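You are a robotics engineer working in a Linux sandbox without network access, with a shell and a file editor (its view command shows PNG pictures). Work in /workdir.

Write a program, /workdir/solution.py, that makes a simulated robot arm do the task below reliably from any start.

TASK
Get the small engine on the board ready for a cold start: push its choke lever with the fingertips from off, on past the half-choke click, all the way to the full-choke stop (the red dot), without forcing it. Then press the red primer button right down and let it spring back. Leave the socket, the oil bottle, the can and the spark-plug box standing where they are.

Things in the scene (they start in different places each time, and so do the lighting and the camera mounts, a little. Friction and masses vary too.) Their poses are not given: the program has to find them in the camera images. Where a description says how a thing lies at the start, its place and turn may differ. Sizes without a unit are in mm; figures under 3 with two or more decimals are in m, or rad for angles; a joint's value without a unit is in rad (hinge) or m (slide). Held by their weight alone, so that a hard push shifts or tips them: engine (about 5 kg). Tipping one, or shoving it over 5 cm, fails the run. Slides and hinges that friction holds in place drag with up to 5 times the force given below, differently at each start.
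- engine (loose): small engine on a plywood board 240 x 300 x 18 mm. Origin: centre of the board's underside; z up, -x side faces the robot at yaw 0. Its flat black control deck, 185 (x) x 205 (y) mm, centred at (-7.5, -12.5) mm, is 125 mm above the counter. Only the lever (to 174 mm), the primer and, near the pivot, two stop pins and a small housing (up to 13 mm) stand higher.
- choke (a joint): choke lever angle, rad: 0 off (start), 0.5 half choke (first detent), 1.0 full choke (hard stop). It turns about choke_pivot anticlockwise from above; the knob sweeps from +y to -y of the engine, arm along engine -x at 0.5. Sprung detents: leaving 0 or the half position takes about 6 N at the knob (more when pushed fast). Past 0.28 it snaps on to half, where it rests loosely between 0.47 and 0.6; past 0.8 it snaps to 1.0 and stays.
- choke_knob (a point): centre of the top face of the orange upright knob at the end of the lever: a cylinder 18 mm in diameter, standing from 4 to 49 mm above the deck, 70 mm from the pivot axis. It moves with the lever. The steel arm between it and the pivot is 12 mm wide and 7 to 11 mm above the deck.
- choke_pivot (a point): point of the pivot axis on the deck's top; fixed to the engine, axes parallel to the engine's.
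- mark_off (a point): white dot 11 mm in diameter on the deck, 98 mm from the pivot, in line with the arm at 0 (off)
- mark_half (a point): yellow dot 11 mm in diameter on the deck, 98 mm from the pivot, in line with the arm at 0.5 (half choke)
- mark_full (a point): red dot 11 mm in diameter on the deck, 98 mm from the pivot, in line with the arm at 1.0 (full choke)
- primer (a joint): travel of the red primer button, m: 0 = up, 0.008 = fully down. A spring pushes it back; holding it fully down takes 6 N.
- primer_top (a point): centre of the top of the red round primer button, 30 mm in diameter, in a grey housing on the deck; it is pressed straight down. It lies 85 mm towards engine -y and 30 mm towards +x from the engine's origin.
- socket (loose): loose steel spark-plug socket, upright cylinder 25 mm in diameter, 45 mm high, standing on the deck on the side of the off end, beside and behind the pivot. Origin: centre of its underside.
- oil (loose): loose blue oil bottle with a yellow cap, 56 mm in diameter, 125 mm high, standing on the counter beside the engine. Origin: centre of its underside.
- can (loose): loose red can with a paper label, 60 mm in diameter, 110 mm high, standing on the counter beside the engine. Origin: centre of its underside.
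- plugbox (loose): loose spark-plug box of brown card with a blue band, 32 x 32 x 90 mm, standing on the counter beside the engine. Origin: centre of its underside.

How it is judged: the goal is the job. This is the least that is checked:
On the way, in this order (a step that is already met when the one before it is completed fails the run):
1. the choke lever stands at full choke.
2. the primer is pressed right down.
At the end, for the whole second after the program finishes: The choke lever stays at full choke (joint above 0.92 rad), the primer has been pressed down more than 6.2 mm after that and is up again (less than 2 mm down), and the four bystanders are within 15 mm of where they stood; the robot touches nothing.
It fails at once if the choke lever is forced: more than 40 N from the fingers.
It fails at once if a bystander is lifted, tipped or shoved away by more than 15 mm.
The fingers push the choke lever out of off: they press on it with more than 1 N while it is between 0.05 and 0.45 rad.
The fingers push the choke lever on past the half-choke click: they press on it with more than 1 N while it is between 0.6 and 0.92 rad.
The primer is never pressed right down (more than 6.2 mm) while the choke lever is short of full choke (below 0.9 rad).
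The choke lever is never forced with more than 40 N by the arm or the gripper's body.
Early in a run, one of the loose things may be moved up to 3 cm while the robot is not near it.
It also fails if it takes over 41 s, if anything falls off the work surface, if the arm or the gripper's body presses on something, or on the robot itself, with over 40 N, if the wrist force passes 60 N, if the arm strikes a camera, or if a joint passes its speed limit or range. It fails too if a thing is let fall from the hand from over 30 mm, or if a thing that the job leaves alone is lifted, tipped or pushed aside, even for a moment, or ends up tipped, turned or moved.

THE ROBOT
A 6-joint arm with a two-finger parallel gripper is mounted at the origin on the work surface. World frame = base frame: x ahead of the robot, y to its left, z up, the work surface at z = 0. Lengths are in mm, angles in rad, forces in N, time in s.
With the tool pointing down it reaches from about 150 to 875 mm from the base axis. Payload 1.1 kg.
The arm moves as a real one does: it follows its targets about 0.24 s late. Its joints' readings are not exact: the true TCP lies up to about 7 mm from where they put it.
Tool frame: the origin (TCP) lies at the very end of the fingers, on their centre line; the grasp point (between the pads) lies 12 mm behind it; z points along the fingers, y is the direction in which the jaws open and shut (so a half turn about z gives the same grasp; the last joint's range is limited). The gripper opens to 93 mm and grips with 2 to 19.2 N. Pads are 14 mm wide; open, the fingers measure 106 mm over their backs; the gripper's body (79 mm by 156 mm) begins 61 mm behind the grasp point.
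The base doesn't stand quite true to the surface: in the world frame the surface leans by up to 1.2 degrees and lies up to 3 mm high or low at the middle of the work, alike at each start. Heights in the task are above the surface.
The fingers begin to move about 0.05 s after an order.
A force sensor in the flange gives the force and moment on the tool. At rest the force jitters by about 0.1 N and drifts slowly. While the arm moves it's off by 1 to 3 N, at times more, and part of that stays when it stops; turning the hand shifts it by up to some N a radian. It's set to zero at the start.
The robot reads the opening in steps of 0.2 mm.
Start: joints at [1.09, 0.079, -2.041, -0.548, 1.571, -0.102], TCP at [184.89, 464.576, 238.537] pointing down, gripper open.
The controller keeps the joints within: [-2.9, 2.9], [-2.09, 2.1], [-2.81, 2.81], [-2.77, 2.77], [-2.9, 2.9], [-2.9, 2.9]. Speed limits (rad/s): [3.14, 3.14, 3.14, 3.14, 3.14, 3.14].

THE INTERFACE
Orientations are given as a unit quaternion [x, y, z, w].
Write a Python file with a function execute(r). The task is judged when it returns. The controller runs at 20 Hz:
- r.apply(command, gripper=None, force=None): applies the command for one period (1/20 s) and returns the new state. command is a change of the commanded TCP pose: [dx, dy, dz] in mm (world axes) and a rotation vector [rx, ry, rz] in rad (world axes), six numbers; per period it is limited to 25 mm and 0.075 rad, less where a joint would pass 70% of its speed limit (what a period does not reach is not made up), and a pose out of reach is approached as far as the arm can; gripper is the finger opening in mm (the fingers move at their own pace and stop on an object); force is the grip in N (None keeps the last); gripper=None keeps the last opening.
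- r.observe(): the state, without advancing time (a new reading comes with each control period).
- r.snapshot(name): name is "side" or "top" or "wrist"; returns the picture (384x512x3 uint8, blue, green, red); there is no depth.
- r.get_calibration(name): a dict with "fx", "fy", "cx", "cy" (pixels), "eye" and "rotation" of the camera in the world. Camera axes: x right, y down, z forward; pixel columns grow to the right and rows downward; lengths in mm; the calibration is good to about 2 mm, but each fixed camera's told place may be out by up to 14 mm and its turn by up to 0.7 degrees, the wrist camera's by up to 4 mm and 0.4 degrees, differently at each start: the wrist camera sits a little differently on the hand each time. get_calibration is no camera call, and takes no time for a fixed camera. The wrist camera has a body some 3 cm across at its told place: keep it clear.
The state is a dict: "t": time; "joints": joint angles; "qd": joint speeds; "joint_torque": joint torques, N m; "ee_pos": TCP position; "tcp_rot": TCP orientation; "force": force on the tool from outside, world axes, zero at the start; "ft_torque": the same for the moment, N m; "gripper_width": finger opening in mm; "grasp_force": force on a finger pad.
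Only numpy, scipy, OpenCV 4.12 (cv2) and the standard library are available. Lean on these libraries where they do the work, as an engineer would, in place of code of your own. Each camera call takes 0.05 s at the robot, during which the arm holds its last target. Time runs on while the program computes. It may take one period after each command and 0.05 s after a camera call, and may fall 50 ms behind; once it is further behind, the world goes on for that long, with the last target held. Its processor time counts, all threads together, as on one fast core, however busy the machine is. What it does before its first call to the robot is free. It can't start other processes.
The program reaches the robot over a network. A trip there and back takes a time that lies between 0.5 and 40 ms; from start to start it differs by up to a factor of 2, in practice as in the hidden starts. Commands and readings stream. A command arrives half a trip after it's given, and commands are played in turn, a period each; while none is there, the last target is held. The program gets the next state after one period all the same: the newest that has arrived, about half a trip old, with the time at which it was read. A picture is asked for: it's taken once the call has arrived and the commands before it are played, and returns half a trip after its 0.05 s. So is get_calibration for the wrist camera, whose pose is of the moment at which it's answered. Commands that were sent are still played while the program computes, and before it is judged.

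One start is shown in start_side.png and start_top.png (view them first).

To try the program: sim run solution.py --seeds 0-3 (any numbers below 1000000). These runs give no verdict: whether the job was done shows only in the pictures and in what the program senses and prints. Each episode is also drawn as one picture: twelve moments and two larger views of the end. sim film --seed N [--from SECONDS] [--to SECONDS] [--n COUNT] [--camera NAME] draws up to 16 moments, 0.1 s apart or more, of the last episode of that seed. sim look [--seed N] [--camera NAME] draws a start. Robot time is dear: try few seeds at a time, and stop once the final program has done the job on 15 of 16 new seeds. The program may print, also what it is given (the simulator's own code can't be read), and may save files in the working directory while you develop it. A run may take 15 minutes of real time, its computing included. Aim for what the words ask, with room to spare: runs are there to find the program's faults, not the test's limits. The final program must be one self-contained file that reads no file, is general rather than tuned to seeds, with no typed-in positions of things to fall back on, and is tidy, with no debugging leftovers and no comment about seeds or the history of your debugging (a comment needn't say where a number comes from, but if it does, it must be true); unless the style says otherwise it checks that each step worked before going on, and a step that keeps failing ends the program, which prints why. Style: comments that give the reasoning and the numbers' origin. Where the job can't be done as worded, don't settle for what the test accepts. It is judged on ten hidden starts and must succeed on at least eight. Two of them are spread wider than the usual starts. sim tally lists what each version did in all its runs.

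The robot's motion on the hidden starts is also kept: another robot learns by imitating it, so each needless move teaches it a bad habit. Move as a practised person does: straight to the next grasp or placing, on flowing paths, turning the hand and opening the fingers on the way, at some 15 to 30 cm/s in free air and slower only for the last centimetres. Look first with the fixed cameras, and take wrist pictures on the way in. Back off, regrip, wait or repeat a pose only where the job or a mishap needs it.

View /workdir/start_side.png

View /workdir/start_top.png

```bash
cd /workdir; ls -la; sim --help; sim run --help; sim look --help; sim film --help; nproc
```

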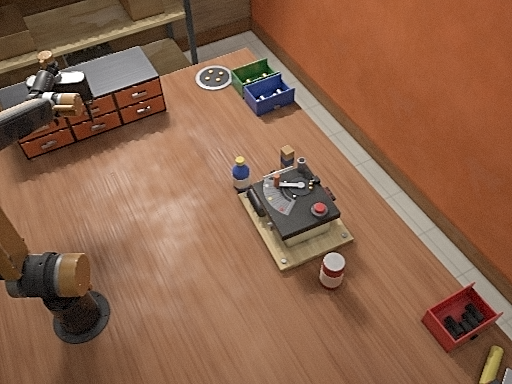

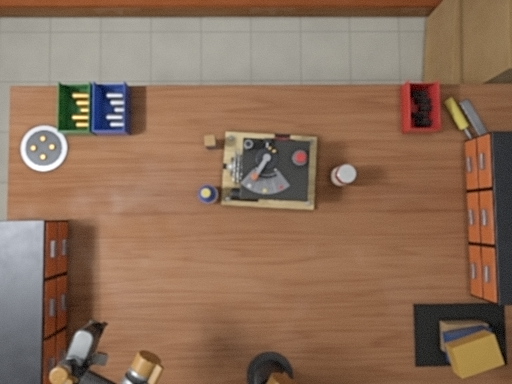

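```text
total 600
drwxr-xr-x  3 agent agent   4096 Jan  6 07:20 .
drwxr-xr-x 23 root  root    4096 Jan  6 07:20 ..
drwxr-xr-x  2 agent agent   4096 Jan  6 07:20 pics
-rw-r--r--  1 agent agent 324204 Jan  1  1970 start_side.png
-rw-r--r--  1 agent agent 271293 Jan  1  1970 start_top.png
usage: sim [-h] {run,look,film,tally} ...

positional arguments:
  {run,look,film,tally}

options:
  -h, --help            show this help message and exit
usage: sim run [-h] [--seeds SEEDS] [--film] program

positional arguments:
  program

options:
  -h, --help     show this help message and exit
  --seeds SEEDS
  --film
usage: sim look [-h] [--seed SEED] [--camera CAMERA]

options:
  -h, --help       show this help message and exit
  --seed SEED
  --camera CAMERA
usage: sim film [-h] [--seed SEED] [--from START] [--to STOP] [--n N]
                [--camera CAMERA]

options:
  -h, --help       show this help message and exit
  --seed SEED
  --from START
  --to STOP
  --n N
  --camera CAMERA
4
```

```bash
cd /workdir; mkdir -p dev; cat > dev/p0.py <<'E'
import numpy as np, cv2, pickle, time
def execute(r):
    print(r.observe())
    d={}
    for n in ("top","side","wrist"):
        d[n]=(r.snapshot(n), r.get_calibration(n)); print(n,d[n][1])
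    print(r.observe())
    pickle.dump(d,open('/workdir/dev/s_%d.pkl'%(time.time()*1000),'wb'))
E
sim run dev/p0.py --seeds 0; ls dev pics; for s in 1 2 3; do sim look --seed $s; done; which python python3; python3 -c "import cv2,scipy;print(cv2.__version__)"
```

```text
seed 0: ran (1.51 s)
  peaks (forces smoothed over 0.04 s; joint_speed as a share of its limit): {'wrist_N': 0.04, 'joint_speed': 0.0}
  printed:
    {'t': 0.0, 'joints': array([ 1.0897101 ,  0.0789278 , -2.04170636, -0.54761462,  1.57081745,
           -0.10230587]), 'qd': array([ 0.00083717, -0.0046699 , -0.00154388, -0.00179411, -0.00167985,
           -0.00010959]), 'joint_torque': array([-2.03207077e-01, -1.23051939e+01,  8.54688266e+00, -1.67240294e+00,
           -1.64336497e-02,  2.10528254e-03]), 'ee_pos': array([184.57786136, 463.99725954, 237.7306186 ]), 'tcp_rot': array([ 8.27582588e-01,  5.61342875e-01, -9.83866926e-04,  5.17477603e-04]), 'force': array([0., 0., 0.]), 'ft_torque': array([-4.65363756e-05, -6.54781672e-04,  3.96084243e-04]), 'grasp_force': 0.0, 'gripper_width': 93.16000000000001}
    top {'fx': 419.3084865085325, 'fy': 419.3084865085325, 'cx': 257.228268951879, 'cy': 191.37194260864953, 'eye': array([ 518.76387306,   42.32057911, 1380.92520437]), 'rotation': array([ 0.7086186 , -0.70496613,  0.01882958, -0.0229756 ])}
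    side {'fx': 476.28485852634367, 'fy': 476.28485852634367, 'cx': 260.94689179505446, 'cy': 189.61777234365388, 'eye': array([ 212.03576437, -722.88467201, 1212.7974628 ]), 'rotation': array([ 0.91512985, -0.23693903,  0.06304206, -0.32003585])}
    wrist {'fx': 265.91190976070794, 'fy': 265.91190976070794, 'cx': 253.17902888085214, 'cy': 192.07536337056385, 'eye': array([230.56506134, 531.79857947, 379.9980795 ]), 'rotation': array([ 0.97010019, -0.18622228, -0.03018052,  0.15269583])}
    {'t': 0.2, 'joints': array([ 1.08971114,  0.0786529 , -2.04170851, -0.54761368,  1.57081732,
           -0.10230167]), 'qd': array([-0.00015369,  0.00068772, -0.00098335,  0.00088037,  0.00160602,
            0.00014694]), 'joint_torque': array([-2.02186504e-01, -1.23739492e+01,  8.55359082e+00, -1.66301723e+00,
           -1.73881638e-02, -8.05201906e-03]), 'ee_pos': array([184.57722551, 463.99710406, 237.8660364 ]), 'tcp_rot': array([ 8.27583592e-01,  5.61341649e-01, -8.64155405e-04,  4.53131359e-04]), 'force': array([-0.25187065, -0.0913532 , -0.29210348]), 'ft_torque': array([-0.00032893, -0.01516799,  0.00069465]), 'grasp_force': 0.0, 'gripper_width': 93.16000000000001}
1 run
dev:
p0.py
s_1799220054925.pkl

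pics:
picture: /workdir/pics/look_1.png
picture: /workdir/pics/look_2.png
picture: /workdir/pics/look_3.png
/bin/python
/bin/python3
4.12.0
```

View /workdir/pics/look_1.png

```bash
cd /workdir; for s in $(seq 0 23); do for c in top side; do sim look --seed $s --camera $c; done; done | tail -4; ls pics; python3 -c "
import cv2,glob
for f in sorted(glob.glob('pics/*'))[:6]: print(f,cv2.imread(f).shape)"
```

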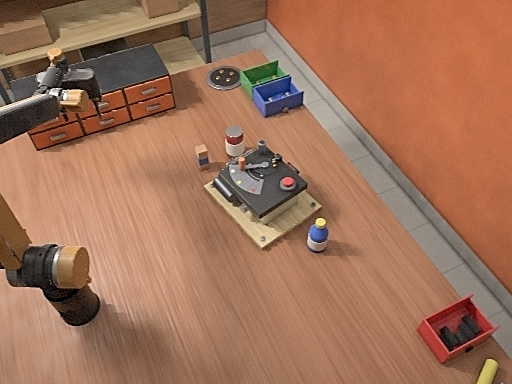

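```text
picture: /workdir/pics/look_48.png
picture: /workdir/pics/look_49.png
picture: /workdir/pics/look_50.png
picture: /workdir/pics/look_51.png
look_1.png
look_10.png
look_11.png
look_12.png
look_13.png
look_14.png
look_15.png
look_16.png
look_17.png
look_18.png
look_19.png
look_2.png
look_20.png
look_21.png
look_22.png
look_23.png
look_24.png
look_25.png
look_26.png
look_27.png
look_28.png
look_29.png
look_3.png
look_30.png
look_31.png
look_32.png
look_33.png
look_34.png
look_35.png
look_36.png
look_37.png
look_38.png
look_39.png
look_4.png
look_40.png
look_41.png
look_42.png
look_43.png
look_44.png
look_45.png
look_46.png
look_47.png
look_48.png
look_49.png
look_5.png
look_50.png
look_51.png
look_6.png
look_7.png
look_8.png
look_9.png
pics/look_1.png (384, 512, 3)
pics/look_10.png (384, 512, 3)
pics/look_11.png (384, 512, 3)
pics/look_12.png (384, 512, 3)
pics/look_13.png (384, 512, 3)
pics/look_14.png (384, 512, 3)
```

```bash
cd /workdir; python3 -c "
import cv2,numpy as np
T=[cv2.resize(cv2.imread(f'pics/look_{4+2*s}.png')[90:270,150:390],None,fx=1.3,fy=1.3,interpolation=cv2.INTER_CUBIC) for s in range(24)]
cv2.imwrite('dev/m.png',np.vstack([np.hstack(T[i*6:i*6+6]) for i in range(4)]))
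import pickle,glob
d=pickle.load(open(glob.glob('dev/s_*')[0],'rb'))
cv2.imwrite('dev/m2.png',np.hstack([d['wrist'][0],cv2.resize(d['top'][0][110:238,190:360],(510,384),interpolation=cv2.INTER_CUBIC),cv2.resize(d['side'][0][140:268,210:380],(510,384),interpolation=cv2.INTER_CUBIC)]))
"
```

View /workdir/dev/m.png

View /workdir/dev/m2.png

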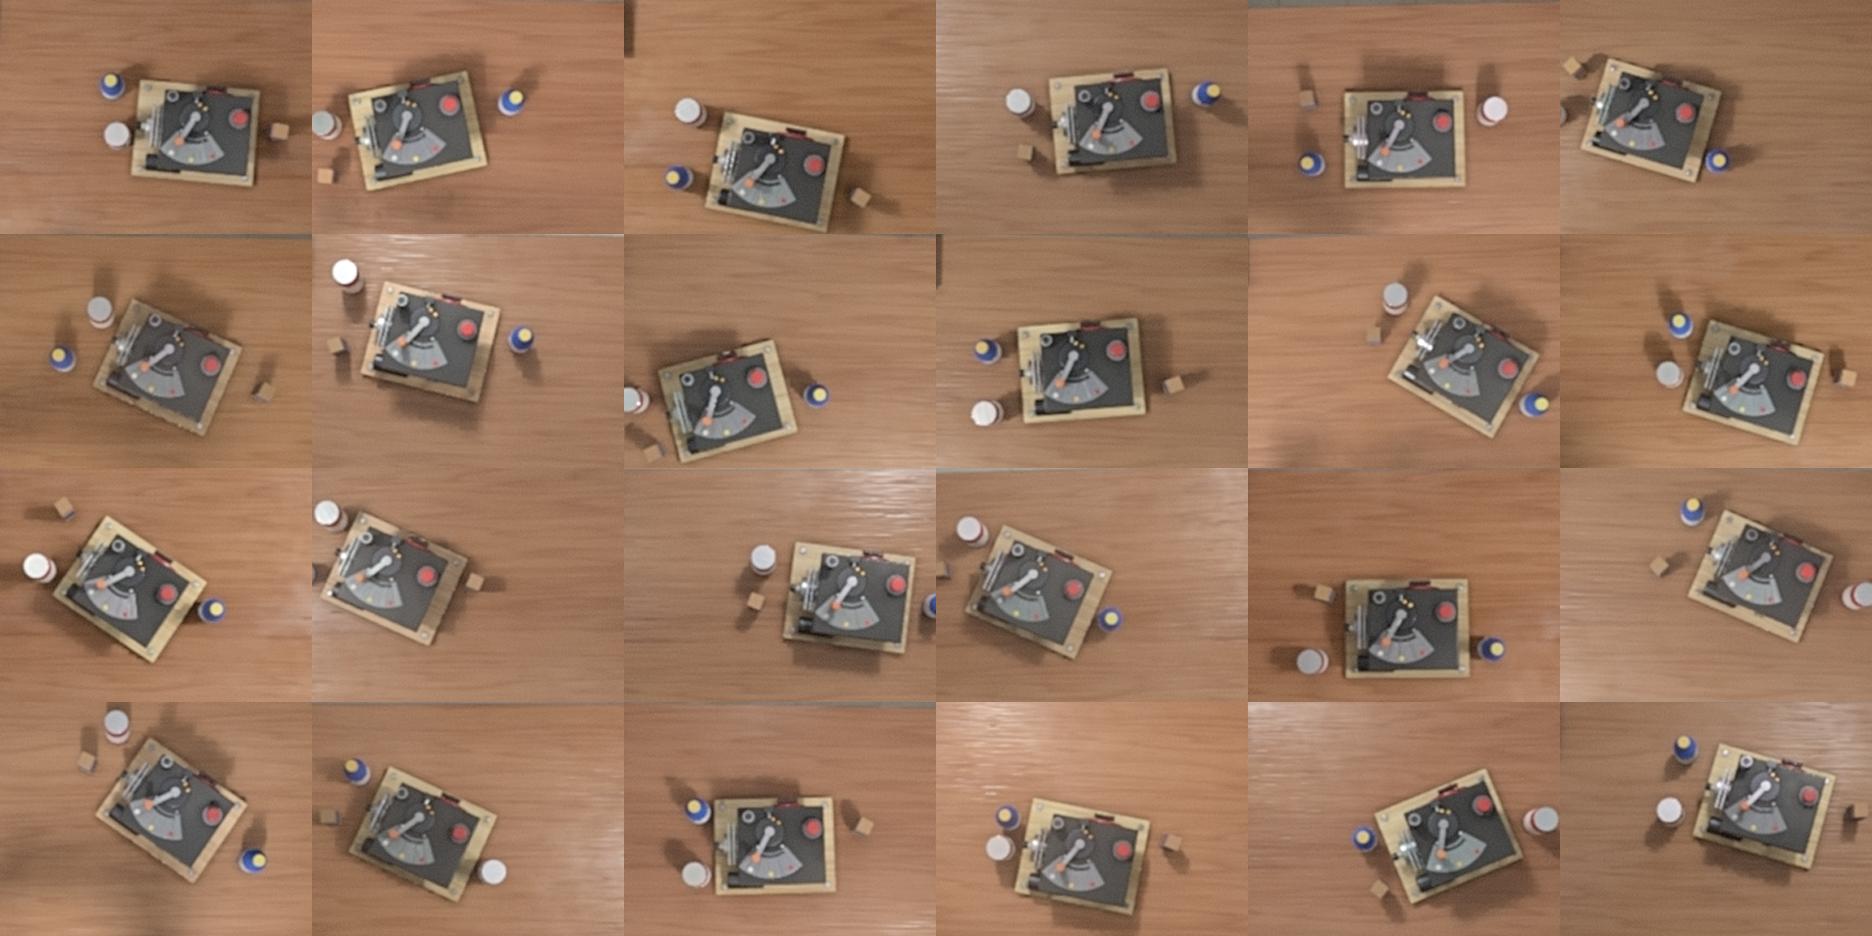

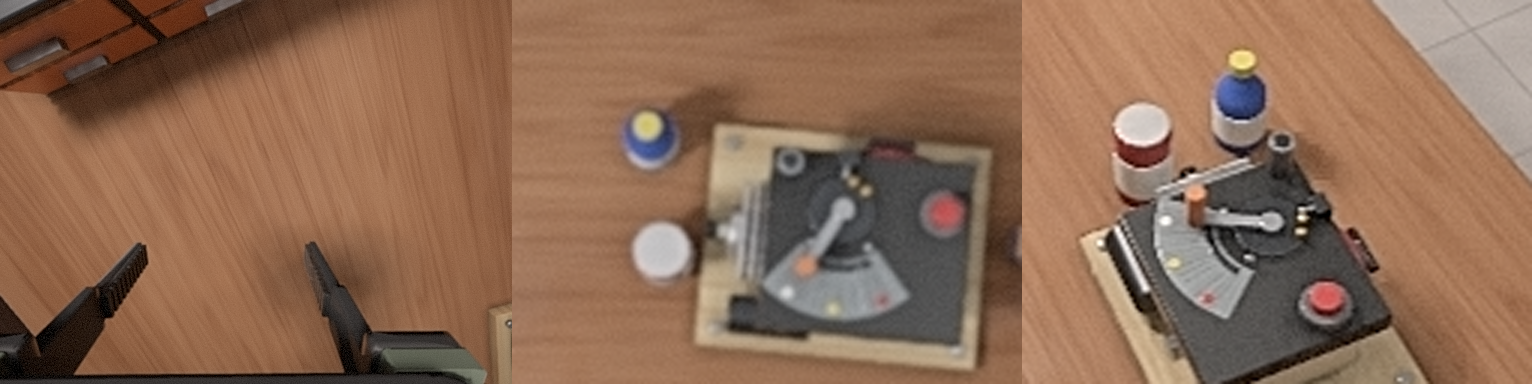

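```bash
cd /workdir; cat > dev/g.py <<'E'
import numpy as np,pickle,glob
from scipy.spatial.transform import Rotation as R
d=pickle.load(open(glob.glob('dev/s_*')[0],'rb'))
def bp(c,u,v,z):
    ray=R.from_quat(c['rotation']).apply([(u-c['cx'])/c['fx'],(v-c['cy'])/c['fy'],1]);return c['eye']+ray*(z-c['eye'][2])/ray[2]
for n,(u,v),z in [('primer',(943,212),143),('pivot',(843,208),138),('knob',(806,266),174),('white',(788,292),125),('yel',(833,308),125),('red',(881,301),125),('socket',(790,161),170)]:
    print(n,bp(d['top'][1],190+(u-512+.5)/3-.5,110+(v+.5)/3-.5,z).round(1))
E
python3 dev/g.py
```

```text
primer [ 625.9 -175.2  143. ]
pivot [629.8 -77.2 138. ]
knob [570.6 -38.2 174. ]
white [546.6 -23.5 125. ]
yel [530.9 -68.4 125. ]
red [ 538.1 -116.2  125. ]
socket [672.3 -22.8 170. ]
```

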